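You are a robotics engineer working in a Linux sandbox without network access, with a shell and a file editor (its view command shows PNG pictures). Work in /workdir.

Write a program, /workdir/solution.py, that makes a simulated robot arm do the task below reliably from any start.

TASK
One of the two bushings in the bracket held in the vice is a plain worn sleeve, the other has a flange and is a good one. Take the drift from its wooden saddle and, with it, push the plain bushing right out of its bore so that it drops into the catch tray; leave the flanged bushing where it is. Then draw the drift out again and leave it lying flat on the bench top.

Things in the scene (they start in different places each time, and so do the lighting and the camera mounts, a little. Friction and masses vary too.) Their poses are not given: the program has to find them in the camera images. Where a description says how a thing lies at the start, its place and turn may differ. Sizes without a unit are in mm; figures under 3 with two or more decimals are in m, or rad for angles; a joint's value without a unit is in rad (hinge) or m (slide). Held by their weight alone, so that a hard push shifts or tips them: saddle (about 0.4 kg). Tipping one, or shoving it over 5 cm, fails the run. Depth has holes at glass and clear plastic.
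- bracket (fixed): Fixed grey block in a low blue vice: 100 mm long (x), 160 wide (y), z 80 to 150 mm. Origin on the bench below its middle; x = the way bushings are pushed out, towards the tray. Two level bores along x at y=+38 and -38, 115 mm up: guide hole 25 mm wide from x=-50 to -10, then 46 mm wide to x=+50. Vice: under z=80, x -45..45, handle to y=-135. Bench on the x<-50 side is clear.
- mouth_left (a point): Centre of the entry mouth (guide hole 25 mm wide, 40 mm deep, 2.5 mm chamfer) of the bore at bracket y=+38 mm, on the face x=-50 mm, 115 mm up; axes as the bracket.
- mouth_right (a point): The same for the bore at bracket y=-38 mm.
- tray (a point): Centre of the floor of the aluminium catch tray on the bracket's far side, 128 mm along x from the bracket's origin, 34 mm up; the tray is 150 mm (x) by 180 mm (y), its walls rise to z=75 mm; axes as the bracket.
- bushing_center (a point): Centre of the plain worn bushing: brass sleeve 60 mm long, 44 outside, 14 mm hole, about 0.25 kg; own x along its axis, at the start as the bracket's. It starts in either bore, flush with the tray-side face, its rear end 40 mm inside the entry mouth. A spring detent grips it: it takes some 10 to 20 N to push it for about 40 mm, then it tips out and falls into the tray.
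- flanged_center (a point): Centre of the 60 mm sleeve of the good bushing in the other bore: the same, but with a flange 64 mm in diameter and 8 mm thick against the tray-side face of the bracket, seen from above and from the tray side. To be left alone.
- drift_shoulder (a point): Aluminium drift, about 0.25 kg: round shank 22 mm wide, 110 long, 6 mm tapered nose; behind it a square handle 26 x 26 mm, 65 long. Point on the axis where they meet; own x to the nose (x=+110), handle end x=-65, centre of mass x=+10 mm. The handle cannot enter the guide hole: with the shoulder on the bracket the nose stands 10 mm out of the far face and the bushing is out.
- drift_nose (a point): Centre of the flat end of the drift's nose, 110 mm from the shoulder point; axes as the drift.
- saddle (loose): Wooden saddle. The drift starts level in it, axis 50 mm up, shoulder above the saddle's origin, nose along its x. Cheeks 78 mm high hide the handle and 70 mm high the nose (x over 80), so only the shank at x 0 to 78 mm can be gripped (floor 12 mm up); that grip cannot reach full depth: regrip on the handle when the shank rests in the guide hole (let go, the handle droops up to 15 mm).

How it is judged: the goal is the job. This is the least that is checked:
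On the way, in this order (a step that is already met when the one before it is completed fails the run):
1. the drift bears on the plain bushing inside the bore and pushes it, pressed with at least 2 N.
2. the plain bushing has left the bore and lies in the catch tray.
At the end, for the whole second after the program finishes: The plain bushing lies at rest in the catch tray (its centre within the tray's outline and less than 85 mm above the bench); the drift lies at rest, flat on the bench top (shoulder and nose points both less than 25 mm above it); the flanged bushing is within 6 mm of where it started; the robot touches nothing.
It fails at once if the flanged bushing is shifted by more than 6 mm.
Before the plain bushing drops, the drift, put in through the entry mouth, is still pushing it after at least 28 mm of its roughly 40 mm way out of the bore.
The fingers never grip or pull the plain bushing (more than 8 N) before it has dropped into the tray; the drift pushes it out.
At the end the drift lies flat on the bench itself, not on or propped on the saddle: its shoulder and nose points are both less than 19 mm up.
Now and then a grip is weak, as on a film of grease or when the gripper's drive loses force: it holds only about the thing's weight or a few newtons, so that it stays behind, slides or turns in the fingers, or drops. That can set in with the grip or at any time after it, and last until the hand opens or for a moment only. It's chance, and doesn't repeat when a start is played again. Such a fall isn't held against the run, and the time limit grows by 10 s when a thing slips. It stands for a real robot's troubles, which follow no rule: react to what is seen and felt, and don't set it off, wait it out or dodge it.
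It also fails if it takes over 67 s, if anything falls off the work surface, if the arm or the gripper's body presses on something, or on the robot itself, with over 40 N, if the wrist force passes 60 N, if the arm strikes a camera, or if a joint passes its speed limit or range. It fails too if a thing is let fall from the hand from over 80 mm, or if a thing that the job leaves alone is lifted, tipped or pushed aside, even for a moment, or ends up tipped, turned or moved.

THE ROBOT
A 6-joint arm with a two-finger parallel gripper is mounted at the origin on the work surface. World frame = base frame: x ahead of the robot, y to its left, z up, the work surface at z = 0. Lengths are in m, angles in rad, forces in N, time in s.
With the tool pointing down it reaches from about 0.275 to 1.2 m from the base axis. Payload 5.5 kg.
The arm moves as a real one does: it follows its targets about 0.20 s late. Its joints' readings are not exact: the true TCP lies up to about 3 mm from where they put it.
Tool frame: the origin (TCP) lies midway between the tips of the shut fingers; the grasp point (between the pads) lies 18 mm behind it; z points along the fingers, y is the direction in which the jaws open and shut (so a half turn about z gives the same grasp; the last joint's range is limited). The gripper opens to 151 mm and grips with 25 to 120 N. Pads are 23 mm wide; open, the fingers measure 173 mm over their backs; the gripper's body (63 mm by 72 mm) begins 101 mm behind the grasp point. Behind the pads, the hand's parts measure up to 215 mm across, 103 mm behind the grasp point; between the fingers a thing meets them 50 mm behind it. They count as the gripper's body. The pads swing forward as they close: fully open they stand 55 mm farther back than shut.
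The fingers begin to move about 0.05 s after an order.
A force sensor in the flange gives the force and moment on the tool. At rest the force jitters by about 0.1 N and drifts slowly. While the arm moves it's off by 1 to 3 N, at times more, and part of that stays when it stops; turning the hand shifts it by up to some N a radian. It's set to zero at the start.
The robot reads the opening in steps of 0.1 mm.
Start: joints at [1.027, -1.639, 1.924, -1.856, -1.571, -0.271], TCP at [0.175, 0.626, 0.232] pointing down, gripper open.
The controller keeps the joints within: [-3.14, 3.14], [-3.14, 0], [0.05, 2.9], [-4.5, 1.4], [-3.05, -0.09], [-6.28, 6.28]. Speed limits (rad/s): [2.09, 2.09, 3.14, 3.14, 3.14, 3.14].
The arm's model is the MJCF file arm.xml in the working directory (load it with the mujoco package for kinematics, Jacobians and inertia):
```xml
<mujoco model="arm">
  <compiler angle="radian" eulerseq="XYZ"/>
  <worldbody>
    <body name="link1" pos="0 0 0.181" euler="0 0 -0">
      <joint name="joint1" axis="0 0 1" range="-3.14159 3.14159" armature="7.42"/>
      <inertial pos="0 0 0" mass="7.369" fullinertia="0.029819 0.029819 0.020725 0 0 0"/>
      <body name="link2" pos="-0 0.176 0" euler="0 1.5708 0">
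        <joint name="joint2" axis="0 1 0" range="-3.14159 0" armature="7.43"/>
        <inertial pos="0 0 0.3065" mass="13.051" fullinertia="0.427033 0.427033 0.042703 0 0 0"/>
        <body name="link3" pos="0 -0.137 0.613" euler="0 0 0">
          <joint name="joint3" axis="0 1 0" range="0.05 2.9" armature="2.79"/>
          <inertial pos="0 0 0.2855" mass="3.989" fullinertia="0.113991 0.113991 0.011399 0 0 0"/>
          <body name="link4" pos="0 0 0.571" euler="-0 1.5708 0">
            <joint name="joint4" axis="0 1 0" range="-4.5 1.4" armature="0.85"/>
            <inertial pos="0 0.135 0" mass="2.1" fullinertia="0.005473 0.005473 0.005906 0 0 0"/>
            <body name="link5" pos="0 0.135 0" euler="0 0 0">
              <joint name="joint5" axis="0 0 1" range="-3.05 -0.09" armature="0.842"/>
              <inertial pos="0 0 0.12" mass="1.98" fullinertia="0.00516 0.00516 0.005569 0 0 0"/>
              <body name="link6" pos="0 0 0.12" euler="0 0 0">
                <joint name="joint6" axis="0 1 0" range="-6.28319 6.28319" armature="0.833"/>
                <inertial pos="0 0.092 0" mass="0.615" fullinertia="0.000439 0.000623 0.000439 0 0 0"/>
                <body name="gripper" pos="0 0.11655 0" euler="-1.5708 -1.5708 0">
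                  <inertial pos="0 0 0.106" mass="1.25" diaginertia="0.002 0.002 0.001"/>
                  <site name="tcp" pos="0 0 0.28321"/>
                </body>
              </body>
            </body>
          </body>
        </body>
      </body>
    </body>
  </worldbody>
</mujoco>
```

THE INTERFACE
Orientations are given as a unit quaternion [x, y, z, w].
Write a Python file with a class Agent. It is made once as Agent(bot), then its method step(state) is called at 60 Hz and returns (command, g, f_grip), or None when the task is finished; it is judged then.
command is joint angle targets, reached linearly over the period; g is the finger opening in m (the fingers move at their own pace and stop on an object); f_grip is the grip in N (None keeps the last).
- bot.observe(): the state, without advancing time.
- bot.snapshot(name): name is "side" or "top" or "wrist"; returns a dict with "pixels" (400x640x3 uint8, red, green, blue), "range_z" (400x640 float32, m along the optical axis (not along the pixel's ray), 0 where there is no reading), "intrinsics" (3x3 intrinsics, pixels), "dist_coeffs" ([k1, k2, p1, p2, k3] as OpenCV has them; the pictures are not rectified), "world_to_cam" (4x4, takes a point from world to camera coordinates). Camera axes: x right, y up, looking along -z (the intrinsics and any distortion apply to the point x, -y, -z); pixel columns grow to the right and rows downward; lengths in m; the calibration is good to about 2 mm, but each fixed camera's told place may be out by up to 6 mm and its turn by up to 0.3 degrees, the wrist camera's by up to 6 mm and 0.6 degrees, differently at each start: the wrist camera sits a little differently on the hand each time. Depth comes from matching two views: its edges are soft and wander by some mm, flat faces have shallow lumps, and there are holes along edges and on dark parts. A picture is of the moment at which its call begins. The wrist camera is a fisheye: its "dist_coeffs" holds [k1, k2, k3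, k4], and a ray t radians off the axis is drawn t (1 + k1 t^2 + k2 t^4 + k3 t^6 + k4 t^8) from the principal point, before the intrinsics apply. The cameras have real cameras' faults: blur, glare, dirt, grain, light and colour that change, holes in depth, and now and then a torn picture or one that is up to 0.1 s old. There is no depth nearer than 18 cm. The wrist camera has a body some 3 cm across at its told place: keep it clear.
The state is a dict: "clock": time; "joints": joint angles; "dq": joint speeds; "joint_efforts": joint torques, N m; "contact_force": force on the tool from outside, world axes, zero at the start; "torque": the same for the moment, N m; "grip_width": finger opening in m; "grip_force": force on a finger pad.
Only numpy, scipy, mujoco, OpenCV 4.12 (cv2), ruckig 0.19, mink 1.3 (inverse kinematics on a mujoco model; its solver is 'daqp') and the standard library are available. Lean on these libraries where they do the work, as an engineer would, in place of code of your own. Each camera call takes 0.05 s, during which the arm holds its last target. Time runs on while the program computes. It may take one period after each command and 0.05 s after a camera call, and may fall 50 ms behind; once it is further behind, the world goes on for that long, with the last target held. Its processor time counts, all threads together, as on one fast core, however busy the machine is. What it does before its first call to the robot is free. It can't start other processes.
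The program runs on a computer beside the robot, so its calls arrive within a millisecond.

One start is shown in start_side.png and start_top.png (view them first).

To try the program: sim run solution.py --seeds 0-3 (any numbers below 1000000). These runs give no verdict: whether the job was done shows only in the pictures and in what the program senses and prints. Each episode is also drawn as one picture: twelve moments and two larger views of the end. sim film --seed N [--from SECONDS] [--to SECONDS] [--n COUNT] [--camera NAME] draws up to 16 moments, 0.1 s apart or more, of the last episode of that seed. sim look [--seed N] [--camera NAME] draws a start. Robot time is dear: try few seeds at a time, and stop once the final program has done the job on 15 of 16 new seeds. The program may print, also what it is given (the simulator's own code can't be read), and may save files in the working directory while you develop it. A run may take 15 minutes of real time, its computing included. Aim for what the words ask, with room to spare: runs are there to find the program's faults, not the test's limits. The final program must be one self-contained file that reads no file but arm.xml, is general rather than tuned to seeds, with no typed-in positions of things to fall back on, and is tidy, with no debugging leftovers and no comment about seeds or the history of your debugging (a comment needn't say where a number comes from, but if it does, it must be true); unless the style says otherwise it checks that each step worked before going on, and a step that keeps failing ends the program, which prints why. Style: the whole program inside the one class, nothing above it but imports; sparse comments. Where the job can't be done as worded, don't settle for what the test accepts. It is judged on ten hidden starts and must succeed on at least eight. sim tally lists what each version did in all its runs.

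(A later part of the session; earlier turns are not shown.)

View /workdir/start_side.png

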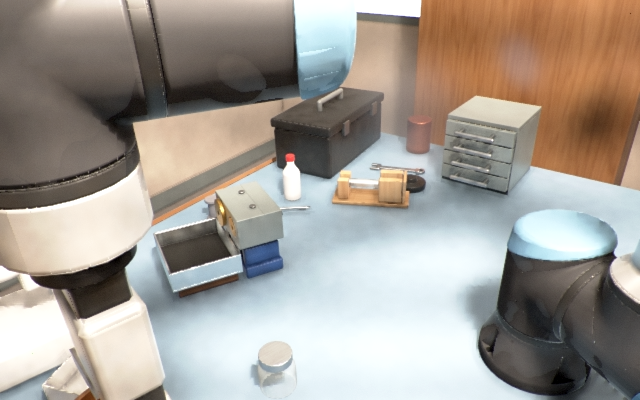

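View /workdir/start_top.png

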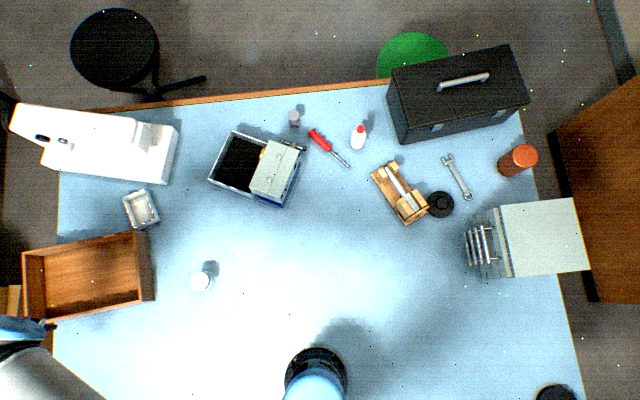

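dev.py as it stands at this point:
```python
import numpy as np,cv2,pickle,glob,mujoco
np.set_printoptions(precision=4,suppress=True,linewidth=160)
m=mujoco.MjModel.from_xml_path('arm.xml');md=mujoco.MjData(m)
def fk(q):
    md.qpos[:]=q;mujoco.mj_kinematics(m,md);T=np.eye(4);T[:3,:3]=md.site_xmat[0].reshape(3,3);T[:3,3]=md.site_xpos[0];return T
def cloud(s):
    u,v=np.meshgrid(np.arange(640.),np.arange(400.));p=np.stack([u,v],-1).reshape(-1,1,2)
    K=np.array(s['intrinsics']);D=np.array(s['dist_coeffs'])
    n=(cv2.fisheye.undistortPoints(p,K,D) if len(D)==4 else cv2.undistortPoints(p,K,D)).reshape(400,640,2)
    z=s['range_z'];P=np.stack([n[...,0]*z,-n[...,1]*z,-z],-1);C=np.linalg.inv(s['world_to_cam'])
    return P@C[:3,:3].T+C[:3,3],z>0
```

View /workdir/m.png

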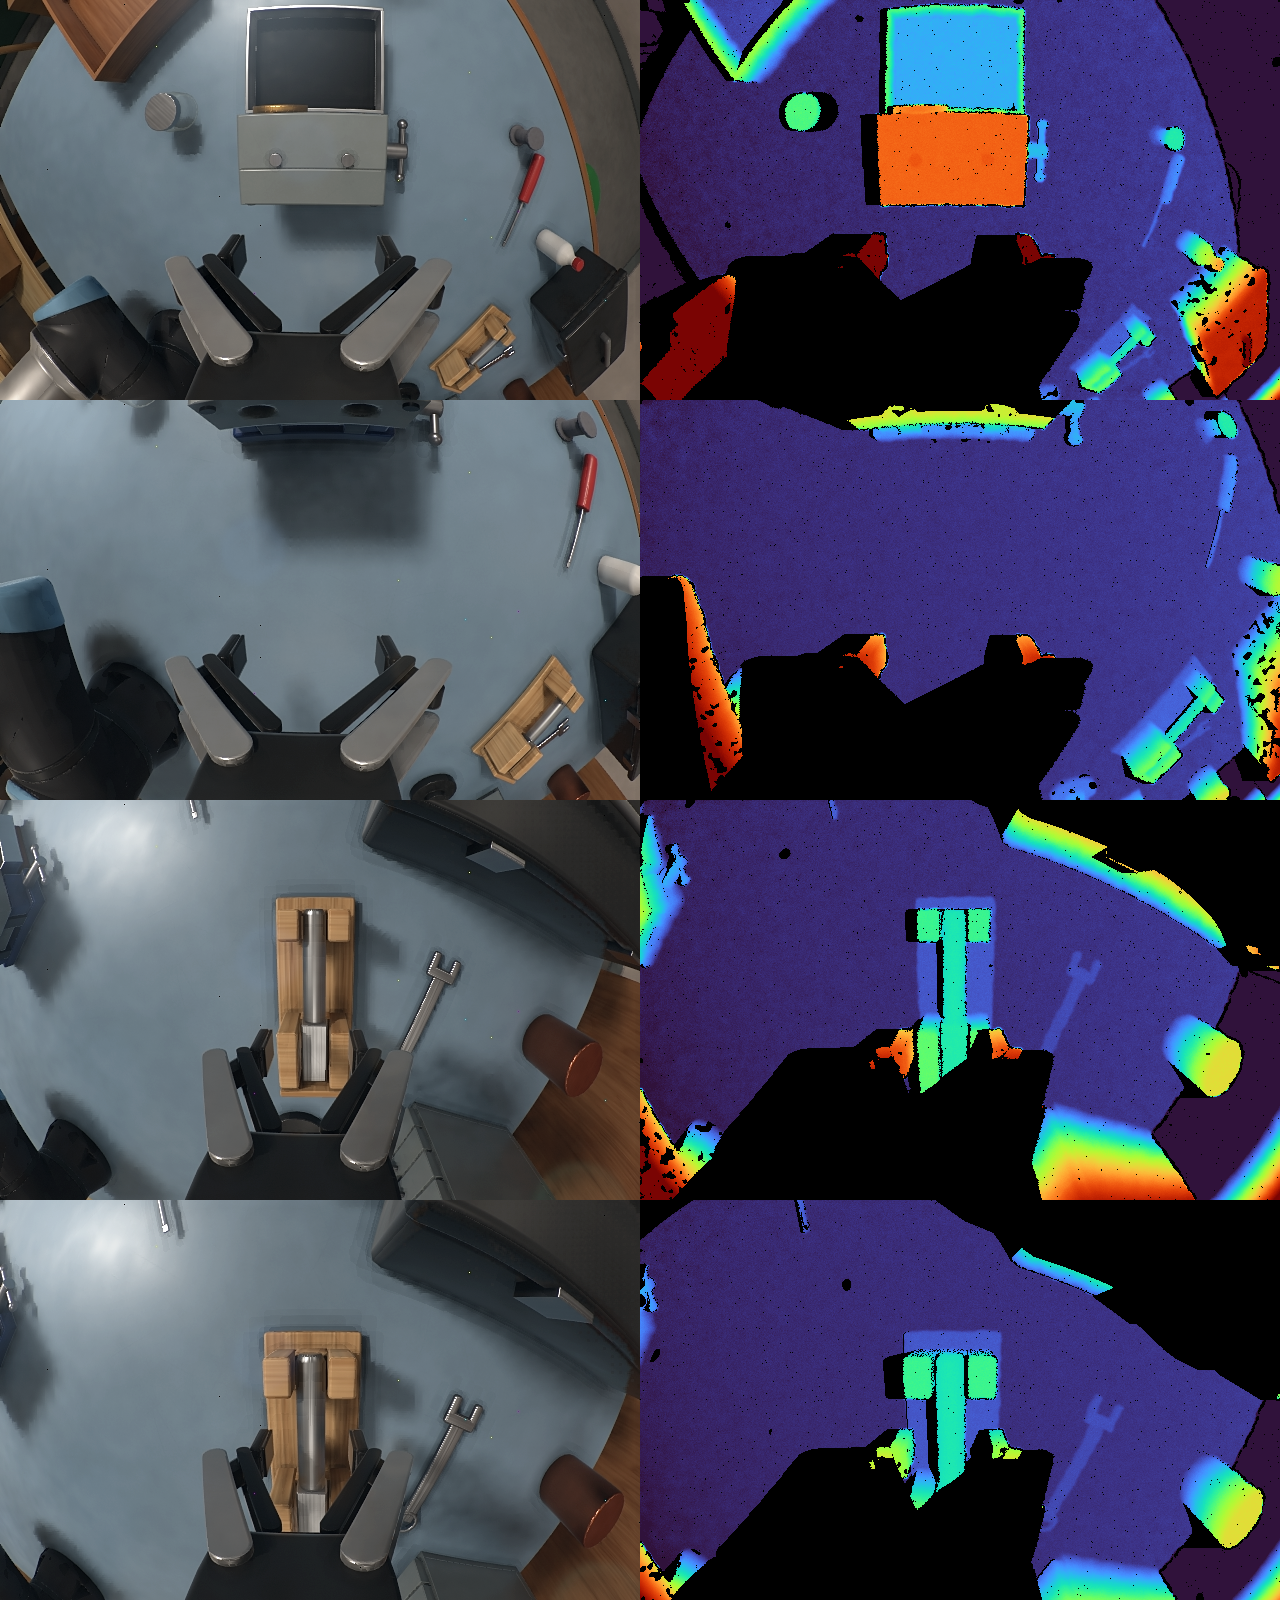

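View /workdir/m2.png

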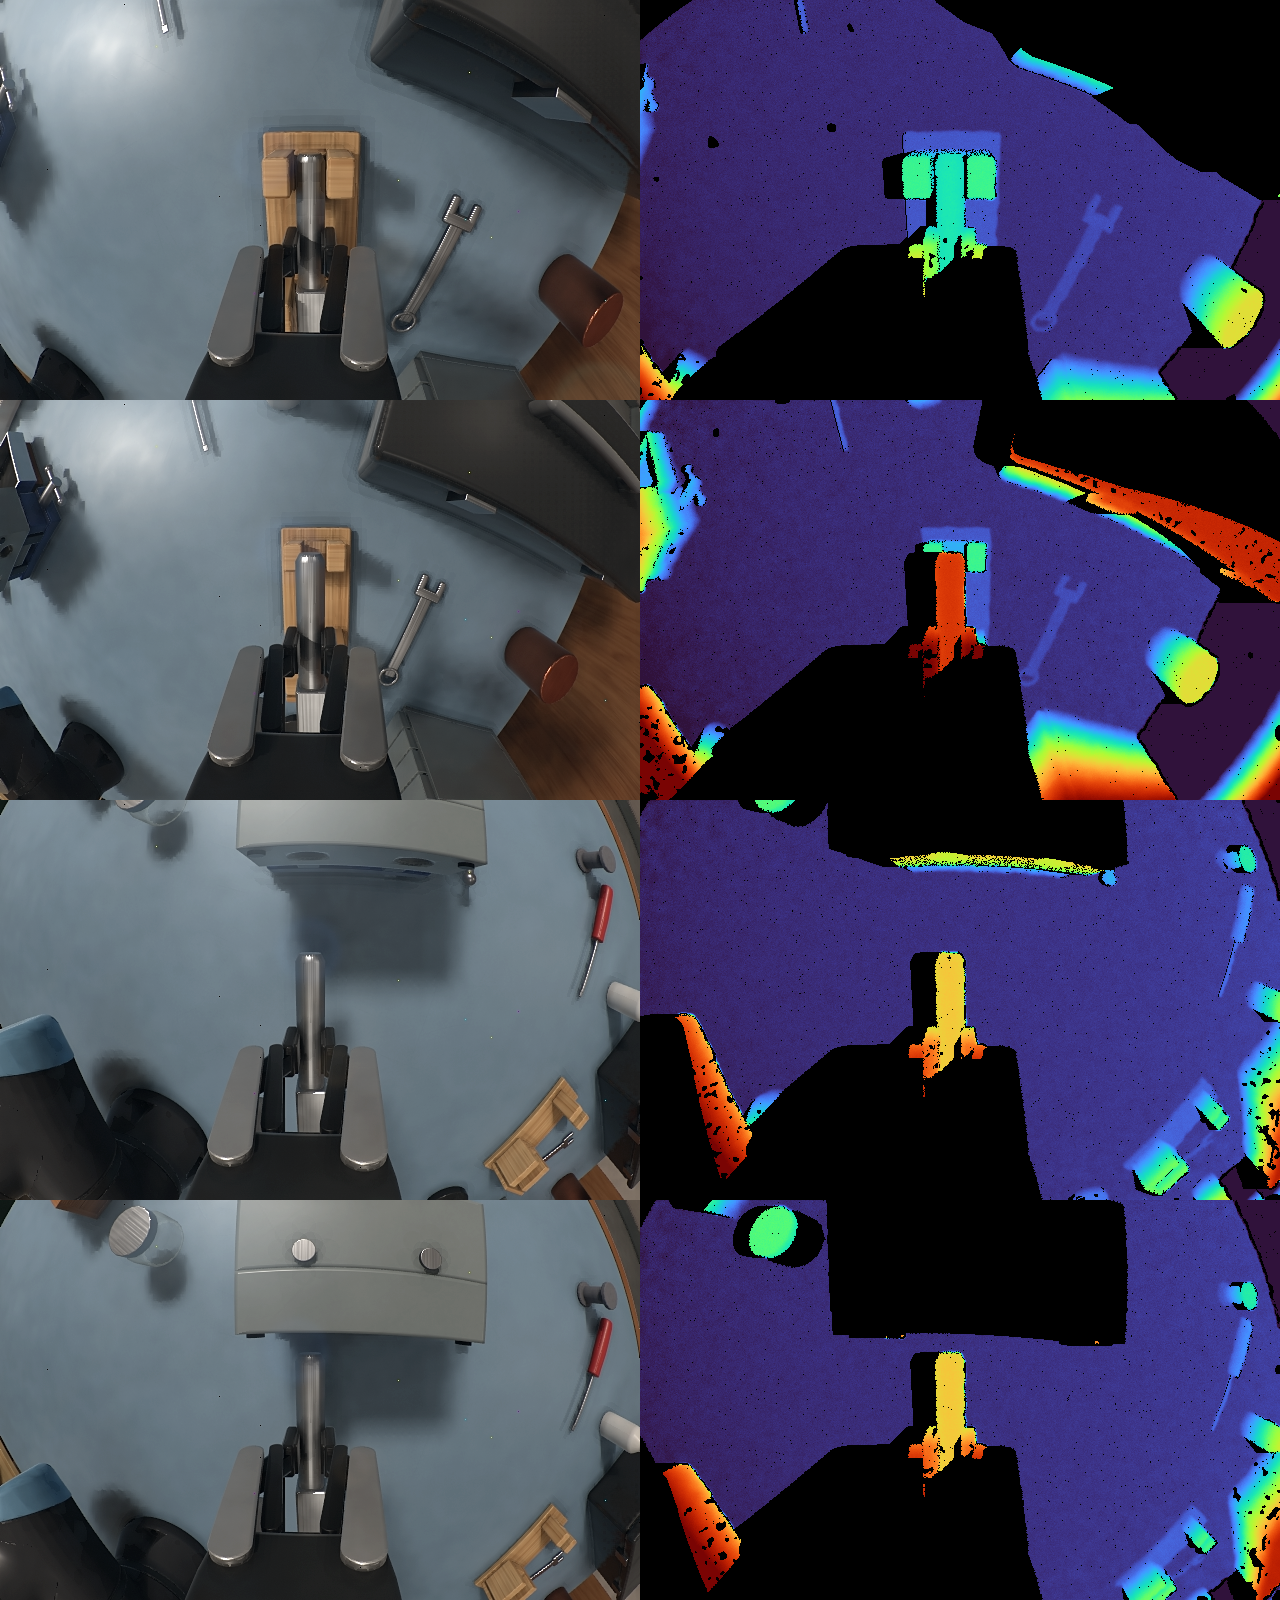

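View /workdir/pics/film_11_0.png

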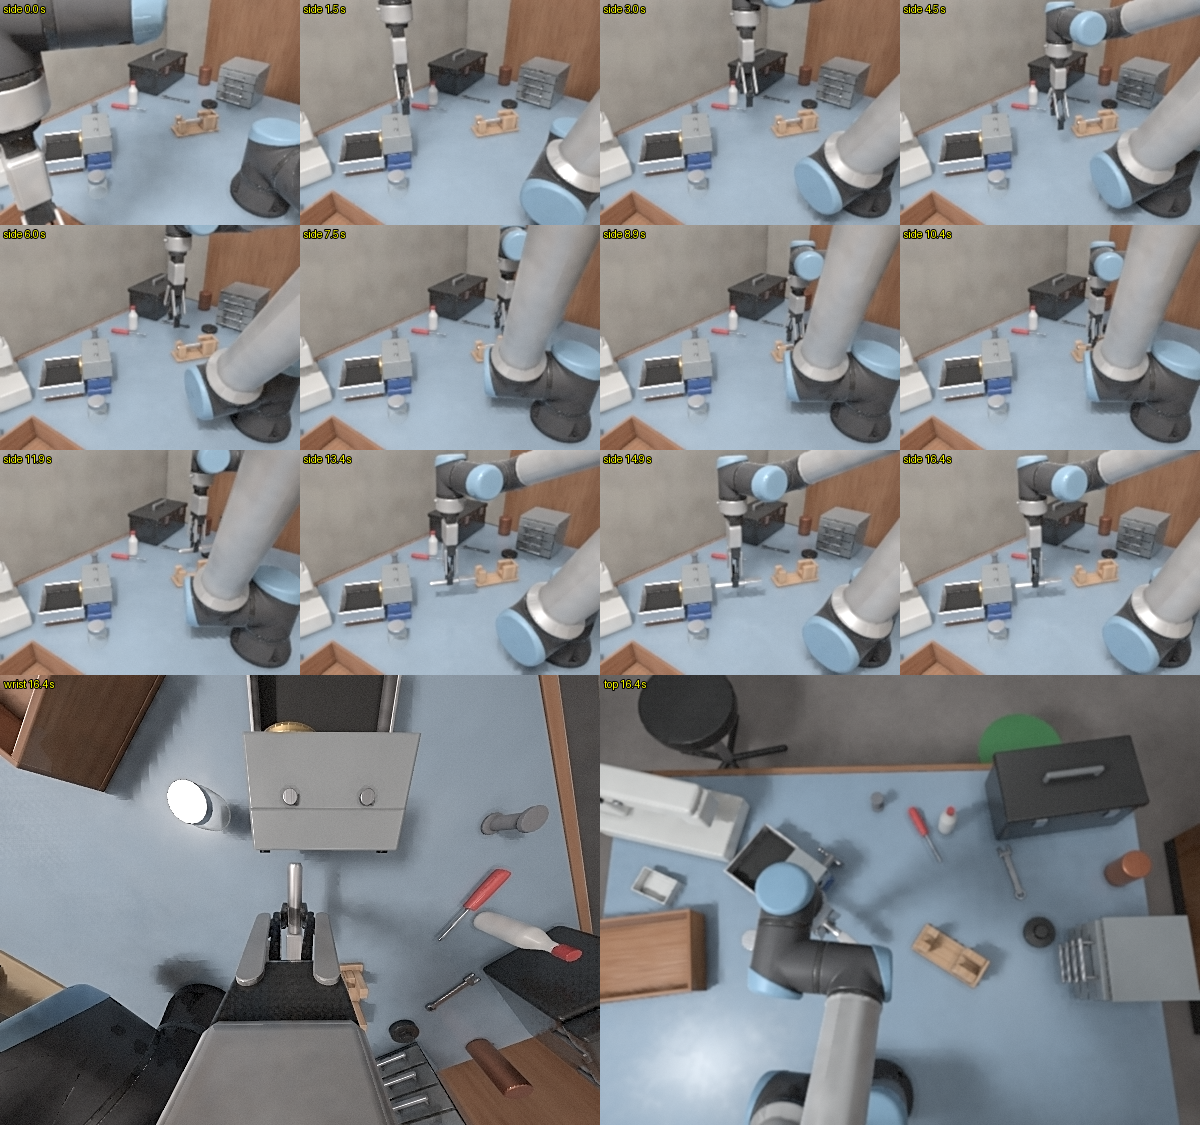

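```bash
cd /workdir; python -c "import matplotlib" ; cat > a.py <<'E'
from dev import *
ims=[]
for f in sorted(glob.glob('data/e*')):
    log,sh=pickle.load(open(f,'rb'));print(f);row=[]
    B,S=[x[2] for x in sh if x[0]=='BS'][0]
    for tag,n,s,st,p in sh:
        if n!='wrist':continue
        P,ok=cloud(s);P=P[ok];T=fk(st['joints'])
        Q=P[(abs(P[:,2])<.008)&(np.linalg.norm(P[:,:2]-T[:2,3],axis=1)<.25)]
        c=np.linalg.lstsq(np.c_[(Q-T[:3,3])@T[:3,:2],np.ones(len(Q))],Q[:,2])[0]
        out=f'{tag:6} plane {c*1000} lagerr {(T[:3,3]-p[:3])*1000}'
        L=(P-T[:3,3])@T[:3,:3]
        if tag in('lift','pre1','pre2','grip'):
            D=L[(L[:,0]>.02)&(L[:,0]<.09)&(abs(L[:,1])<.018)&(L[:,2]>-.03)&(L[:,2]<-.004)]
            out+=f' y {np.percentile(D[:,1],[1,50,99]).round(4)*1000} nose {np.percentile(D[:,0],99.5)*1000:.1f} z '+str([round(float(np.median(D[abs(D[:,0]-x)<.005,2]))*1000,1) for x in (.025,.035,.045,.055,.065)])
        if tag=='over':
            D=P[(abs(P[:,2]-.15)<.01)&(np.linalg.norm(P[:,:2]-B[:2],axis=1)<.11)];out+=f' top {np.median(D[:,2]):.4f} {cv2.minAreaRect((D[:,:2]*1000).astype("f4"))}'
        print(out)
        if tag in('over','sad','pre1') and tag not in [r[0] for r in row]:
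            F=B if tag=='over' else S if tag=='sad' else np.r_[T[:2,3],p[3]]
            c,n_=np.cos(F[2]),np.sin(F[2]);xy=(P[:,:2]-F[:2])@np.array([[c,-n_],[n_,c]])
            im=np.zeros((520,440,3),'u1');col=cv2.applyColorMap(np.clip((P[:,2]+.01)/.18*255,0,255).astype('u1'),cv2.COLORMAP_TURBO)[:,0]
            for i in np.argsort(P[:,2]):
                u,v=int(220-xy[i,1]*2000),int(320-xy[i,0]*2000)
                if 0<=u<439 and 0<=v<519: im[v:v+2,u:u+2]=col[i]
            im[20::20,::4]=255;im[::4,20::20]=255;im[320]=200;im[:,220]=200
            row.append((tag,im))
    ims.append(np.hstack([r[1] for r in row]))
cv2.imwrite('m.png',np.vstack(ims))
t=np.array([l[0]['clock'] for l in log]);X=np.array([fk(l[0]['joints'])[:3,3] for l in log]);C=np.array([l[1] for l in log])
for i in list(range(0,130,5))+list(range(520,len(log),6)): print(f'{t[i]:.2f}',C[i,:3]*1000,((X[i]-C[i,:3])*1000).round(1),log[i][0]['contact_force'].round(1),log[i][0]['torque'].round(2),log[i][0]['grip_width'],round(log[i][0]['grip_force'],1))
E
python a.py
```

View /workdir/m.png

```text
data/e1799213810.517.pk
over   plane [ 1.5452  7.4893 -2.1143] lagerr [-0.0648  0.1366  0.0075] top 0.1481 ((492.2778625488281, 164.99069213867188), (109.40873718261719, 162.43246459960938), 53.60285949707031)
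over   plane [ 1.7636  7.1636 -2.087 ] lagerr [-0.0345  0.0858  0.0037] top 0.1481 ((492.07012939453125, 165.32522583007812), (108.245361328125, 163.10867309570312), 53.11037063598633)
front  plane [ 1.2209  7.4377 -1.7028] lagerr [-0.0111  0.0059  0.0942]
front  plane [ 1.1608  7.3657 -1.6918] lagerr [-0.0163  0.0021  0.0547]
sad    plane [-0.1072  8.7942 -2.0636] lagerr [-0.018   0.0216  0.0857]
sad    plane [-0.231   8.6416 -2.0665] lagerr [0.004  0.0315 0.0631]
sad2   plane [-0.8213  8.4712 -2.0206] lagerr [-0.0098  0.0208  0.0704]
grip   plane [-0.7533  8.5033 -2.119 ] lagerr [ 0.4531 -0.5804  0.7311] y [-17.6   0.7  17.7] nose 65.9 z [-12.8, -12.9, -13.7, -13.5, -12.1]
grip   plane [-0.807   8.4219 -2.1117] lagerr [ 0.4596 -0.5855  0.7255] y [-17.5   0.7  17.7] nose 66.0 z [-12.6, -12.8, -13.5, -13.5, -12.0]
lift   plane [-0.1571  8.8815 -2.1117] lagerr [-0.1342  0.1897 -0.391 ] y [-8.7  1.8 11.7] nose 65.6 z [-12.7, -12.4, -12.7, -12.8, -11.1]
lift   plane [-0.3342  8.8687 -2.1043] lagerr [-0.1327  0.2029 -0.3517] y [-8.3  1.8 11.7] nose 65.8 z [-12.8, -12.6, -12.7, -12.9, -11.1]
pre1   plane [ 1.4604  7.2602 -1.6348] lagerr [-0.2041  0.1093 -0.1568] y [-8.6  1.7 11.7] nose 65.6 z [-12.7, -12.6, -12.7, -13.0, -11.2]
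pre1   plane [ 1.3002  7.2903 -1.6192] lagerr [-0.2173  0.1213 -0.1975] y [-8.3  1.7 11.1] nose 65.8 z [-12.8, -12.7, -12.8, -13.0, -11.3]
pre2   plane [ 1.4958  6.9312 -1.7682] lagerr [-0.287  -0.0174 -0.2318] y [-8.6  1.8 11.7] nose 65.7 z [-12.6, -12.6, -12.8, -12.9, -11.3]
pre2   plane [ 1.6509  7.0111 -1.7674] lagerr [-0.2739  0.0302 -0.2366] y [-8.6  1.7 11. ] nose 65.9 z [-12.7, -12.6, -12.7, -12.9, -11.0]
data/e1799213810.864.pk
over   plane [-0.3777 -6.7452  2.237 ] lagerr [-0.0929  0.1482 -0.0083] top 0.1518 ((566.1180419921875, 206.64678955078125), (110.61772155761719, 162.74026489257812), 51.33541488647461)
over   plane [-0.0021 -6.8823  2.2537] lagerr [-0.0715  0.0887 -0.0154] top 0.1518 ((565.8516845703125, 206.64804077148438), (112.03271484375, 162.2278594970703), 51.48323059082031)
front  plane [-0.6836 -6.1774  2.1678] lagerr [-0.0022 -0.0006  0.1134]
front  plane [-0.5995 -6.168   2.1642] lagerr [-0.0042 -0.0021  0.0617]
sad    plane [-2.4074 -5.5294  2.1736] lagerr [-0.0141  0.0111  0.0912]
sad    plane [-2.3711 -5.4591  2.1565] lagerr [-0.0043 -0.0065  0.0747]
sad2   plane [-2.175  -5.5509  1.9106] lagerr [-0.0097  0.018   0.0739]
grip   plane [-2.0837 -5.7067  1.8317] lagerr [ 0.5483 -0.6686  0.7344] y [-17.6   1.   17.5] nose 70.1 z [-16.5, -16.5, -17.6, -17.5, -16.9]
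grip   plane [-2.1832 -5.7651  1.8332] lagerr [ 0.5431 -0.6771  0.7247] y [-17.5   0.5  17.5] nose 70.1 z [-16.2, -15.9, -17.0, -17.4, -17.0]
lift   plane [-2.2503 -5.4326  2.3142] lagerr [-0.1384  0.2077 -0.3757] y [-7.8  2.7 12.4] nose 69.1 z [-16.3, -16.3, -16.3, -16.5, -15.3]
lift   plane [-2.219  -5.4901  2.3186] lagerr [-0.134   0.2004 -0.3154] y [-7.9  3.2 12.5] nose 68.8 z [-15.5, -15.8, -16.7, -16.7, -15.5]
pre1   plane [-0.8699 -6.2995  2.205 ] lagerr [-0.2768  0.0837 -0.1912] y [-7.9  2.6 12.5] nose 69.1 z [-16.6, -16.8, -16.7, -16.6, -15.6]
pre1   plane [-0.8275 -6.2549  2.1919] lagerr [-0.2294  0.0756 -0.1766] y [-7.9  2.4 12.4] nose 69.0 z [-16.5, -16.6, -16.5, -16.2, -15.8]
pre2   plane [-0.5561 -6.4963  2.0572] lagerr [-0.3141 -0.0399 -0.233 ] y [-7.9  3.  12.5] nose 68.9 z [-16.3, -14.8, -16.3, -16.5, -15.8]
pre2   plane [-0.6379 -6.4976  2.0531] lagerr [-0.2871 -0.0079 -0.2445] y [-7.9  3.2 12.4] nose 69.1 z [-16.3, -16.3, -16.7, -16.7, -15.7]
data/e1799213812.360.pk
over   plane [-2.4421  0.7051  0.5446] lagerr [-0.0772  0.1361 -0.0233] top 0.1502 ((541.8696899414062, 84.51292419433594), (109.79255676269531, 162.82090759277344), 80.24105834960938)
over   plane [-2.18    0.6539  0.5585] lagerr [-0.0399  0.0781 -0.0055] top 0.1503 ((540.6014404296875, 84.48075103759766), (110.59400177001953, 162.8203125), 80.45926666259766)
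front  plane [-3.3004  0.7549  0.3924] lagerr [-0.0206  0.0144  0.1023]
front  plane [-3.1471  0.6711  0.3815] lagerr [-0.0071  0.0018  0.0497]
sad    plane [-1.6152  0.0916  0.4278] lagerr [-0.0087 -0.0099  0.1154]
sad    plane [-1.6907  0.0655  0.4371] lagerr [-0.0015  0.0093  0.0646]
sad2   plane [-1.6894 -0.1603  0.256 ] lagerr [-0.013  -0.0109  0.081 ]
grip   plane [-1.6314 -0.3772  0.11  ] lagerr [ 0.7731 -0.878   0.9969] y [-17.6  -2.   17.5] nose 75.2 z [-14.7, -14.7, -15.1, -15.6, -15.9]
grip   plane [-1.6184 -0.4258  0.099 ] lagerr [ 0.7838 -0.8592  0.9892] y [-17.6  -1.5  17.6] nose 75.4 z [-14.6, -14.6, -14.9, -15.4, -15.7]
lift   plane [-1.4814  0.0063  0.4383] lagerr [-0.1251  0.1249 -0.3089] y [-14.1  -3.6   6. ] nose 74.8 z [-14.7, -14.5, -14.6, -14.4, -14.6]
lift   plane [-1.5175  0.0248  0.4395] lagerr [-0.1213  0.152  -0.2685] y [-14.2  -3.7   6. ] nose 74.6 z [-14.6, -14.6, -14.6, -14.4, -14.6]
pre1   plane [-3.0396  0.829   0.4918] lagerr [-0.1874  0.1271 -0.1365] y [-14.2  -3.9   5.9] nose 75.0 z [-14.8, -14.7, -14.7, -14.6, -14.9]
pre1   plane [-3.0707  0.7401  0.4849] lagerr [-0.202   0.147  -0.1761] y [-14.2  -4.2   5.9] nose 74.9 z [-14.8, -14.9, -14.9, -14.5, -14.9]
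pre2   plane [-2.9761  0.5421  0.4604] lagerr [-0.2044  0.0248 -0.2152] y [-14.2  -4.    5.9] nose 74.7 z [-14.8, -14.8, -14.6, -14.6, -14.7]
pre2   plane [-3.2219  0.5199  0.4783] lagerr [-0.2125  0.0592 -0.2238] y [-14.2  -4.2   6. ] nose 74.5 z [-15.0, -14.9, -14.9, -14.6, -14.6]
0.00 [175.1419 625.9718 232.0053] [-0.  0. -0.] [0. 0. 0.] [0.01 0.01 0.  ] 0.150849 0.0
0.32 [176.141  624.3129 232.0278] [-1.   1.7  0. ] [-0.   0.1  0.1] [0.02 0.   0.  ] 0.147963 0.0
0.40 [181.2852 615.7712 232.1436] [-5.9  9.8 -0.1] [-0.1  0.6  0.1] [ 0.1   0.06 -0.  ] 0.13875 0.0
0.48 [192.5774 597.0212 232.3978] [-15.6  26.   -0.4] [-0.6  2.1  0.1] [0.26 0.15 0.  ] 0.126984 0.0
0.57 [210.1384 567.8622 232.7931] [-28.3  47.   -0.7] [-0.7  3.2  0.7] [0.36 0.24 0.  ] 0.112776 0.0
0.65 [232.9783 529.9379 233.3073] [-41.   68.9  -0.8] [-1.5  3.  -1.3] [0.43 0.28 0.01] 0.100344 0.0
0.73 [257.9466 488.4795 233.8693] [-50.1  85.4  -0.8] [-1.8  3.1 -2.2] [0.36 0.22 0.01] 0.100011 0.0
0.82 [283.0403 446.8129 234.4342] [-54.5  94.5  -0.5] [-1.1  2.3 -0.8] [0.22 0.12 0.  ] 0.100011 0.0
0.90 [308.134  405.1462 234.9991] [-56.2  98.9  -0.3] [-0.4  1.4 -0. ] [0.11 0.04 0.01] 0.100011 0.0
0.98 [333.2278 363.4795 235.564 ] [-56.7 100.9  -0.3] [ 0.6  0.2 -0.1] [0.04 0.02 0.  ] 0.100011 0.0
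1.07 [358.3215 321.8129 236.1288] [-56.8 101.8  -0.4] [-1.4  0.3  0.2] [ 0.01  0.   -0.02] 0.100011 0.0
1.15 [383.4152 280.1462 236.6937] [-56.9 102.4  -0.5] [-1.5 -0.4 -1.9] [-0.01  0.    0.  ] 0.100011 0.0
1.23 [408.509  238.4795 237.2586] [-57.  102.9  -0.8] [-0.4  1.  -0.1] [-0.    0.    0.01] 0.100011 0.0
1.32 [433.6027 196.8129 237.8235] [-57.1 103.4  -0.9] [0.2 0.2 1.5] [ 0.   -0.    0.01] 0.100011 0.0
1.40 [458.6964 155.1463 238.3884] [-57.3 103.8  -1.1] [ 1.2  1.1 -0.6] [-0.  0. -0.] 0.100011 0.0
1.48 [483.1236 114.5864 238.9382] [-56.8 103.1  -1.2] [0.9 1.1 0.5] [-0.01  0.   -0.  ] 0.100011 0.0
1.57 [503.9106  80.0707 239.4062] [-52.9  96.5  -1. ] [ 0.1  1.  -0.8] [-0.06 -0.05 -0.  ] 0.100011 0.0
1.65 [518.6723  55.5599 239.7385] [-44.2  81.5  -0.8] [ 0.2  1.3 -0.5] [-0.21 -0.15  0.  ] 0.100011 0.0
1.73 [527.1606  41.4656 239.9296] [-32.5  60.6  -0.5] [ 1.4 -0.7 -0.7] [-0.34 -0.21  0.01] 0.100011 0.0
1.82 [530.0419  36.6813 239.9944] [-19.9  37.8  -0.3] [ 2.  -0.9  0.7] [-0.42 -0.26 -0.  ] 0.100011 0.0
1.90 [530.29    36.2694 240.    ] [-10.1  19.6  -0.1] [ 2.2 -1.3  0.8] [-0.4  -0.23 -0.01] 0.100011 0.0
1.98 [530.29    36.2694 240.    ] [-4.7  9.1 -0.1] [ 0.9 -0.8  0.2] [-0.25 -0.15 -0.  ] 0.100011 0.0
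2.07 [530.29    36.2694 240.    ] [-2.1  4.  -0. ] [ 0.4  0.  -0.3] [-0.14 -0.08 -0.  ] 0.100011 0.0
2.15 [530.29    36.2694 240.    ] [-0.9  1.8 -0. ] [ 0.4  0.7 -0.3] [-0.07 -0.04 -0.01] 0.100011 0.0
2.23 [530.29    36.2694 240.    ] [-0.4  0.8 -0. ] [ 0.8  0.4 -0.3] [-0.03 -0.02 -0.  ] 0.100011 0.0
2.32 [530.29    36.2694 240.    ] [-0.2  0.3 -0. ] [ 0.6  1.  -0. ] [-0.02  0.    0.  ] 0.100011 0.0
9.30 [ 472.9921 -242.8042   44.0102] [ 0.1 -0.1 15.8] [-2.8 -0.  -0.5] [-0.01 -0.   -0.  ] 0.060051 0.0
9.40 [ 472.9921 -242.8042   44.    ] [-0.1  0.1  6.7] [-3.6 -0.3 -1.4] [-0.01  0.02 -0.01] 0.060051 0.0
9.50 [ 472.9921 -242.8042   44.    ] [-0.1  0.1  2.5] [-3.3 -0.4 -0.5] [0.   0.01 0.01] 0.060051 0.0
9.60 [ 472.9921 -242.8042   44.    ] [-0.1  0.   0.9] [-3.2 -0.2  0.3] [-0.01  0.   -0.  ] 0.060051 0.0
9.70 [ 472.9921 -242.8042   44.    ] [-0.   0.   0.3] [-3.3 -0.4  0.4] [-0.01  0.01 -0.  ] 0.060051 0.0
9.80 [ 472.9921 -242.8042   44.    ] [-0.   0.   0.1] [-3.6 -0.5  0.6] [-0.01 -0.    0.  ] 0.060051 0.0
10.00 [ 472.9921 -242.8042   44.    ] [0. 0. 0.] [-3.4 -0.4  0.1] [-0.02  0.    0.  ] 0.053613 0.0
10.10 [ 472.9921 -242.8042   44.    ] [ 0.1 -0.1  0.1] [-2.  -4.4  2.6] [-1.52 -0.49 -0.02] 0.03774 1.6
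10.20 [ 472.9921 -242.8042   44.    ] [ 0.3 -0.4  0.3] [-2.4 -3.1  4. ] [-0.53 -0.12  0.03] 0.021756 2.3
10.30 [ 472.9921 -242.8042   44.    ] [ 0.8 -0.9  1. ] [-4.6 -0.1 14.1] [ 0.14  0.47 -0.09] 0.016761 61.1
10.40 [ 472.9921 -242.8042   44.    ] [ 0.8 -0.9  1. ] [-4.5  0.3 14.1] [ 0.16  0.5  -0.09] 0.016761 61.1
10.50 [ 472.9921 -242.8042   44.    ] [ 0.8 -0.9  1. ] [-4.8 -0.  14.2] [ 0.18  0.49 -0.07] 0.016761 61.1
10.60 [ 472.9921 -242.8042   44.    ] [ 0.8 -0.9  1. ] [-4.5 -0.2 14.2] [ 0.16  0.49 -0.08] 0.016761 61.1
10.70 [ 472.9921 -242.8042   44.0077] [ 0.8 -0.9  1. ] [-4.6 -0.  14.4] [ 0.16  0.49 -0.08] 0.016761 61.1
10.90 [ 472.9921 -242.8042   46.6466] [ 0.8 -0.9 -1.6] [-4.2 -0.3 13.4] [ 0.06  0.36 -0.07] 0.016761 61.0
11.00 [ 472.9921 -242.8042   59.5321] [  0.3  -0.4 -14.1] [-3.4 -1.1 -3. ] [-0.04 -0.04  0.01] 0.016428 61.5
11.10 [ 472.9921 -242.8042   79.0491] [ -0.3   0.3 -28.8] [-3.4 -1.4 -4.2] [-0.3  -0.18  0.01] 0.016428 61.6
11.20 [ 472.9921 -242.8042   99.0491] [ -0.3   0.2 -36.4] [-3.6 -0.4 -3.2] [ 0.01 -0.05  0.  ] 0.016428 61.7
11.30 [ 472.9921 -242.8042  119.0491] [ -0.    0.1 -39.5] [-3.8  0.3 -2.9] [-0.   -0.06  0.  ] 0.016428 61.7
11.40 [ 472.9921 -242.8042  137.9641] [  0.1  -0.1 -39.5] [-2.9 -0.9 -3.8] [ 0.01 -0.06 -0.01] 0.016428 61.7
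11.50 [ 472.9921 -242.8042  148.5173] [  0.3  -0.3 -30.8] [-3.6 -0.7 -2.5] [ 0.01 -0.04  0.  ] 0.016428 61.7
11.60 [ 472.9921 -242.8042  150.    ] [  0.4  -0.4 -16. ] [-4.2 -0.3 -1.3] [ 0.01 -0.05 -0.  ] 0.016428 61.7
11.70 [ 472.9921 -242.8042  150.    ] [ 0.3 -0.3 -6.5] [-3.7 -0.8 -2. ] [ 0.01 -0.04 -0.01] 0.016428 61.7
11.80 [ 472.9921 -242.8042  150.    ] [ 0.1 -0.1 -2.5] [-3.4 -0.6 -2.3] [ 0.02 -0.03 -0.01] 0.016428 61.7
11.90 [ 472.9921 -242.8042  150.    ] [-0.   0.  -1.1] [-3.4 -0.4 -2.2] [ 0.02 -0.02 -0.  ] 0.016428 61.7
12.00 [ 472.9921 -242.8042  150.    ] [-0.1  0.1 -0.5] [-2.9 -1.3 -2.9] [ 0.   -0.06 -0.01] 0.016428 61.7
12.30 [ 472.9918 -242.7162  150.    ] [-0.1  0.1 -0.2] [-3.2 -0.4 -2.5] [ 0.02 -0.05 -0.02] 0.016428 61.7
12.40 [ 472.9835 -240.4319  150.    ] [-0.1 -2.2 -0.2] [-3.2 -1.2 -2.5] [-0.02 -0.04  0.01] 0.016428 61.7
12.50 [ 472.9564 -232.9241  150.    ] [-0.1 -8.9 -0.2] [-3.4 -1.  -2.1] [-0.1  -0.05  0.  ] 0.016428 61.7
12.60 [ 472.909  -219.7855  150.    ] [ -0.  -18.4  -0.2] [-3.3 -1.4 -2. ] [-0.18 -0.04  0.01] 0.016428 61.7
12.70 [ 472.8423 -201.3129  150.    ] [  0.  -28.8  -0.2] [-3.4 -2.1 -0.9] [-0.2  -0.05 -0.01] 0.016428 61.7
12.80 [ 472.7665 -180.337   150.    ] [  0.2 -36.7  -0.2] [-2.3 -2.  -2.2] [-0.16 -0.05  0.  ] 0.016428 61.7
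12.90 [ 472.6903 -159.2213  150.    ] [  0.3 -40.5  -0.2] [-0.1 -0.9 -2.2] [-0.07 -0.05  0.01] 0.016428 61.7
13.00 [ 472.6146 -138.246   150.    ] [  0.4 -41.8  -0.2] [-1.7 -2.2 -1.3] [-0.01 -0.04  0.  ] 0.016428 61.7
13.10 [ 472.5479 -119.7774  150.    ] [  0.5 -39.8  -0.1] [-1.7  0.4 -2.1] [ 0.05 -0.04 -0.  ] 0.016428 61.7
13.20 [ 472.5005 -106.6438  150.    ] [  0.5 -33.   -0.1] [-0.5  0.2 -1.4] [ 0.16 -0.04  0.  ] 0.016428 61.7
13.30 [472.4734 -99.141  150.    ] [  0.3 -23.5  -0.2] [ 0.5  1.8 -2. ] [ 0.23 -0.03  0.01] 0.016428 61.7
13.40 [472.4651 -96.8604 150.    ] [  0.1 -13.1  -0.2] [ 0.2  0.6 -2.6] [ 0.27 -0.04  0.  ] 0.016428 61.7
13.50 [472.4648 -96.7729 149.7917] [-0.  -5.6  0. ] [-0.1  1.  -2.3] [ 0.23 -0.04 -0.  ] 0.016428 61.7
13.60 [472.4648 -96.7729 144.3977] [-0.1 -2.1  5.3] [ 0.4  0.3 -2.3] [ 0.15 -0.02  0.01] 0.016428 61.7
13.70 [472.4648 -96.7729 129.5703] [ 0.  -0.8 18.3] [ 0.3  0.3 -1.8] [ 0.09 -0.02 -0.  ] 0.016428 61.7
13.80 [472.4648 -96.7729 113.5354] [ 0.2 -0.4 26.8] [ 0.9 -0.2 -1.2] [ 0.06 -0.03 -0.  ] 0.016428 61.7
13.90 [472.4648 -96.7729 105.6794] [ 0.2 -0.2 22.2] [ 0.9  0.4 -2.3] [ 0.06 -0.04 -0.01] 0.016428 61.7
14.00 [472.4648 -96.7729 105.    ] [-0.1  0.1 10.9] [ 0.7  0.1 -3.4] [ 0.06 -0.04 -0.01] 0.016428 61.7
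14.10 [472.4648 -96.7729 105.    ] [-0.3  0.2  4.2] [ 0.1  0.8 -2.9] [ 0.05 -0.03 -0.01] 0.016428 61.7
14.20 [472.4648 -96.7729 105.    ] [-0.3  0.2  1.4] [ 0.9  0.6 -2.4] [ 0.06 -0.03 -0.01] 0.016428 61.7
14.30 [472.4648 -96.7729 105.    ] [-0.2  0.1  0.4] [ 0.5  0.5 -2.3] [ 0.07 -0.03 -0.  ] 0.016428 61.7
14.40 [472.4648 -96.7729 105.    ] [-0.2  0.1 -0. ] [ 0.3  0.6 -2.2] [ 0.06 -0.03 -0.  ] 0.016428 61.7
14.60 [472.5369 -96.2791 105.    ] [-0.3 -0.4 -0.2] [ 0.4  0.5 -2.3] [ 0.06 -0.02  0.  ] 0.016428 61.7
14.70 [473.5816 -89.1229 105.    ] [-1.3 -7.3 -0.2] [ 0.7  0.1 -2.3] [-0.03 -0.    0.  ] 0.016428 61.7
14.80 [476.0806 -72.005  105.    ] [ -3.3 -21.7  -0.2] [ 0.4 -1.1 -2.5] [-0.24  0.02  0.  ] 0.016428 61.7
14.90 [478.7628 -53.6317 105.    ] [ -4.6 -31.1  -0.2] [ 0.4 -1.3 -2.4] [-0.19  0.01  0.  ] 0.016428 61.7
15.00 [480.2218 -43.6381 105.    ] [ -3.8 -26.6  -0.2] [ 1.  -0.4 -1.8] [ 0.06 -0.02 -0.01] 0.016428 61.7
15.10 [480.4098 -42.3498 105.    ] [ -2.  -14.1  -0.2] [ 0.3  0.5 -2. ] [ 0.32 -0.06  0.  ] 0.016428 61.7
15.20 [480.4098 -42.3498 105.    ] [-1.  -5.7 -0.2] [ 0.6  0.8 -3.2] [ 0.26 -0.05 -0.01] 0.016428 61.7
15.30 [480.4098 -42.3498 105.    ] [-0.5 -2.1 -0.2] [ 0.   1.  -2.9] [ 0.14 -0.03 -0.01] 0.016428 61.7
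15.40 [480.4098 -42.3498 105.    ] [-0.3 -0.7 -0.2] [ 0.8  0.4 -2.4] [ 0.09 -0.03 -0.01] 0.016428 61.7
15.50 [480.4098 -42.3498 105.    ] [-0.2 -0.2 -0.2] [ 0.7  0.  -2.7] [ 0.07 -0.03 -0.01] 0.016428 61.7
Traceback (most recent call last):
  File "<string>", line 1, in <module>
    import matplotlib
ModuleNotFoundError: No module named 'matplotlib'
```

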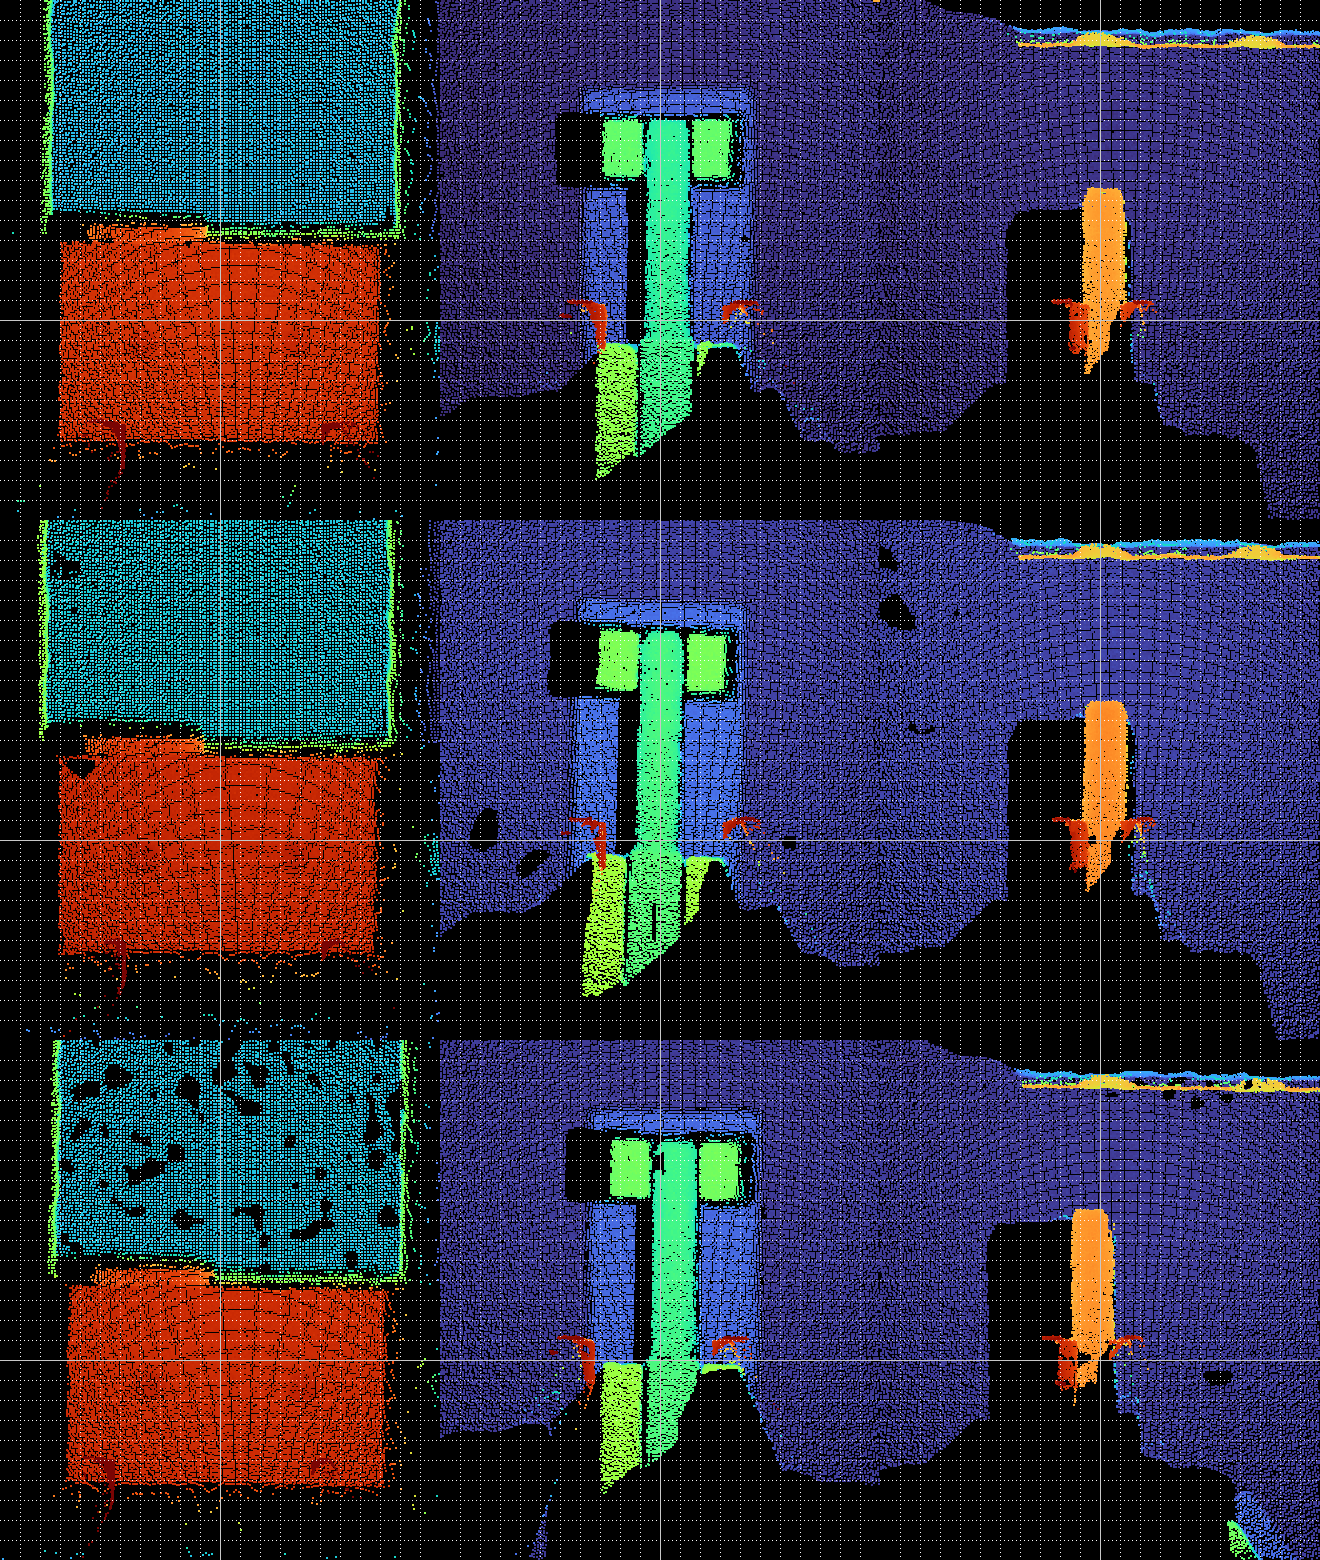

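```bash
cd /workdir; cat > b.py <<'E'
from dev import *
for f in sorted(glob.glob('data/e*')):
    log,sh=pickle.load(open(f,'rb'));print(f)
    B,S=[x[2] for x in sh if x[0]=='BS'][0];done=0
    for tag,n,s,st,p in sh:
        if n!='wrist':continue
        P,ok=cloud(s);P=P[ok];T=fk(st['joints']);L=(P-T[:3,3])@T[:3,:3]
        if tag in('over','front','sad'):
            w=st['grip_width']/2;o=[]
            for sg in(1,-1):
                D=L[(abs(L[:,0])<.025)&(abs(sg*L[:,1]-w-.003)<.015)&(L[:,2]>-.045)&(L[:,2]<.005)]*1000
                o.append([len(D),*np.percentile(sg*D[:,1],[5,15]),*np.percentile(D[:,0],[90,97]),np.percentile(D[:,2],95)])
            o=np.array(o);print(tag,o.round(1).tolist(),'y',((o[0,1:3]-o[1,1:3])/2).round(1))
        if tag=='sad' and not done:
            done=1;D=L[(abs(L[:,1])<.02)&(abs(P[:,2]-.06)<.007)]*1000
            for x in range(-45,120,5):
                E=D[abs(D[:,0]-x)<2.5]
                if len(E)>10: a,b=np.percentile(E[:,1],[3,97]);print('  ',x,len(E),round(b-a,1),round((a+b)/2,1),round(110-np.median(E[:,2]),1))
E
python b.py
```

```text
data/e1799213810.517.pk
over [[234.0, 51.3, 51.6, 7.9, 8.1, -20.4], [449.0, 47.9, 48.1, 8.5, 8.9, -17.7]] y [1.7 1.7]
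over [[243.0, 51.4, 51.8, 8.1, 8.3, -18.5], [448.0, 48.3, 48.5, 8.4, 8.7, -16.0]] y [1.5 1.7]
front [[243.0, 51.6, 51.9, 7.9, 8.1, -20.0], [468.0, 48.3, 48.5, 8.1, 8.5, -15.5]] y [1.7 1.7]
front [[251.0, 51.6, 52.0, 7.8, 8.0, -19.3], [448.0, 48.2, 48.4, 8.3, 8.7, -14.9]] y [1.7 1.8]
sad [[327.0, 31.8, 32.5, 8.1, 8.5, -9.6], [644.0, 27.6, 28.1, 8.1, 8.6, -11.7]] y [2.1 2.2]
   -45 108 23.9 3.2 60.3
   -40 108 25.4 1.6 60.5
   -35 108 23.9 2.4 60.6
   -30 128 24.3 2.4 60.5
   -25 124 24.5 2.0 60.5
   -20 124 27.7 1.4 60.2
   -15 160 33.0 -1.1 60.6
   -10 173 33.8 -1.7 59.3
   -5 98 17.8 3.4 57.4
   0 88 17.0 3.2 57.6
   5 95 17.8 3.4 57.3
   10 101 17.5 3.5 57.3
   15 95 16.8 3.1 57.4
   20 99 16.4 3.1 57.3
   25 97 17.2 2.7 57.2
   30 94 16.4 3.1 57.3
   35 104 18.0 3.2 57.5
   40 112 18.8 2.8 57.3
   45 109 17.0 2.8 57.5
   50 105 17.8 3.3 57.2
   55 109 18.4 3.0 57.4
   60 115 17.6 3.4 57.5
   65 103 17.6 3.4 57.5
   70 127 33.4 1.0 57.4
   75 159 34.9 -0.9 57.9
   80 130 31.1 -2.4 57.9
   85 159 29.9 -0.3 57.7
   90 151 30.9 -2.3 57.9
   95 140 35.8 -0.7 57.9
   100 79 37.7 0.0 56.7
sad [[316.0, 31.9, 32.6, 7.8, 8.3, -7.5], [679.0, 27.9, 28.3, 8.1, 8.5, -11.7]] y [2.  2.2]
data/e1799213810.864.pk
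over [[221.0, 51.6, 51.9, 9.9, 10.2, -22.0], [365.0, 47.8, 48.0, 9.5, 9.8, -17.4]] y [1.9 1.9]
over [[218.0, 51.4, 51.8, 10.0, 10.2, -22.5], [391.0, 47.9, 48.1, 9.4, 9.6, -17.4]] y [1.8 1.8]
front [[224.0, 51.7, 52.0, 10.1, 10.3, -22.0], [392.0, 47.7, 47.9, 9.3, 9.7, -16.7]] y [2.  2.1]
front [[232.0, 51.6, 51.9, 9.8, 10.1, -22.5], [392.0, 47.7, 48.1, 9.2, 9.5, -13.1]] y [2.  1.9]
sad [[302.0, 31.9, 32.6, 10.0, 10.3, -12.4], [496.0, 27.8, 28.0, 9.4, 9.7, -12.1]] y [2.1 2.3]
   -45 113 26.8 -5.1 64.7
   -40 110 27.4 -4.7 64.9
   -35 115 27.0 -4.6 64.6
   -30 119 26.6 -4.5 64.6
   -25 125 25.2 -3.3 64.6
   -20 131 26.7 -4.0 64.5
   -15 126 26.7 -3.8 64.8
   -10 188 37.9 -0.0 64.5
   -5 156 22.0 -2.6 62.7
   0 97 18.4 -1.8 61.6
   5 102 19.4 -2.2 61.5
   10 104 18.3 -1.7 61.6
   15 108 19.0 -1.1 61.4
   20 108 19.0 -1.1 61.6
   25 120 19.9 -1.5 61.6
   30 112 19.5 -1.3 61.4
   35 110 18.6 -1.1 61.2
   40 123 19.8 -1.4 61.1
   45 115 19.2 -1.1 60.9
   50 112 18.7 -0.9 61.1
   55 125 18.9 -0.7 61.7
   60 112 19.3 -0.2 61.7
   65 128 19.3 -0.2 61.1
   70 110 18.9 0.0 60.9
   75 144 23.1 -0.5 61.3
   80 126 23.3 -0.4 61.5
   85 132 21.9 -0.6 61.2
   90 130 21.7 -0.5 60.9
   95 127 20.2 0.3 61.2
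   100 119 21.5 -0.4 60.3
   105 29 22.7 -1.5 58.3
sad [[301.0, 31.9, 32.6, 9.9, 10.2, -12.5], [476.0, 27.7, 28.0, 9.7, 9.9, -12.7]] y [2.1 2.3]
data/e1799213812.360.pk
over [[175.0, 46.1, 47.3, 10.2, 10.5, -12.6], [412.0, 53.2, 53.4, 10.1, 10.7, -18.4]] y [-3.5 -3.1]
over [[127.0, 46.1, 47.0, 10.2, 10.4, -18.7], [398.0, 53.2, 53.5, 10.3, 10.6, -18.3]] y [-3.6 -3.2]
front [[188.0, 46.2, 46.9, 10.4, 10.6, -16.6], [367.0, 53.0, 53.4, 10.1, 10.5, -12.7]] y [-3.4 -3.2]
front [[156.0, 46.3, 47.5, 10.5, 10.7, -19.4], [356.0, 53.3, 53.6, 10.3, 10.7, -17.5]] y [-3.5 -3. ]
sad [[300.0, 26.6, 27.5, 10.0, 10.2, -8.8], [586.0, 33.4, 33.5, 9.9, 10.2, -11.7]] y [-3.4 -3. ]
   -45 53 14.2 -2.9 63.2
   -40 72 17.8 -1.6 63.2
   -35 76 18.3 -0.8 63.3
   -30 81 18.2 -0.8 63.1
   -25 84 20.3 0.6 63.0
   -20 99 22.8 1.8 63.4
   -15 118 22.9 3.7 63.2
   -10 128 23.1 5.5 63.3
   -5 185 36.6 -0.4 62.8
   0 142 23.2 5.6 61.7
   5 100 19.3 5.4 60.5
   10 108 19.3 6.5 60.0
   15 108 19.0 6.4 59.5
   20 111 19.8 6.2 59.1
   25 111 19.7 6.2 59.6
   30 113 19.8 6.1 59.9
   35 124 19.8 6.1 60.1
   40 112 19.6 6.1 59.9
   45 111 18.6 6.6 59.9
   50 121 18.6 6.6 60.1
   55 119 19.5 6.1 59.8
   60 118 19.4 7.1 59.4
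   65 120 18.8 6.9 60.0
   70 114 18.5 6.6 59.8
   75 128 18.6 6.5 59.7
   80 129 32.4 0.6 59.6
   85 147 22.5 6.1 59.5
   90 122 22.0 5.7 59.7
   95 111 21.7 5.9 59.9
   100 108 22.0 5.7 60.3
   105 111 19.7 7.8 59.7
   110 50 32.0 -0.6 58.2
sad [[284.0, 26.4, 27.3, 10.5, 10.8, -8.3], [529.0, 33.1, 33.4, 9.7, 9.9, -9.0]] y [-3.3 -3. ]
```

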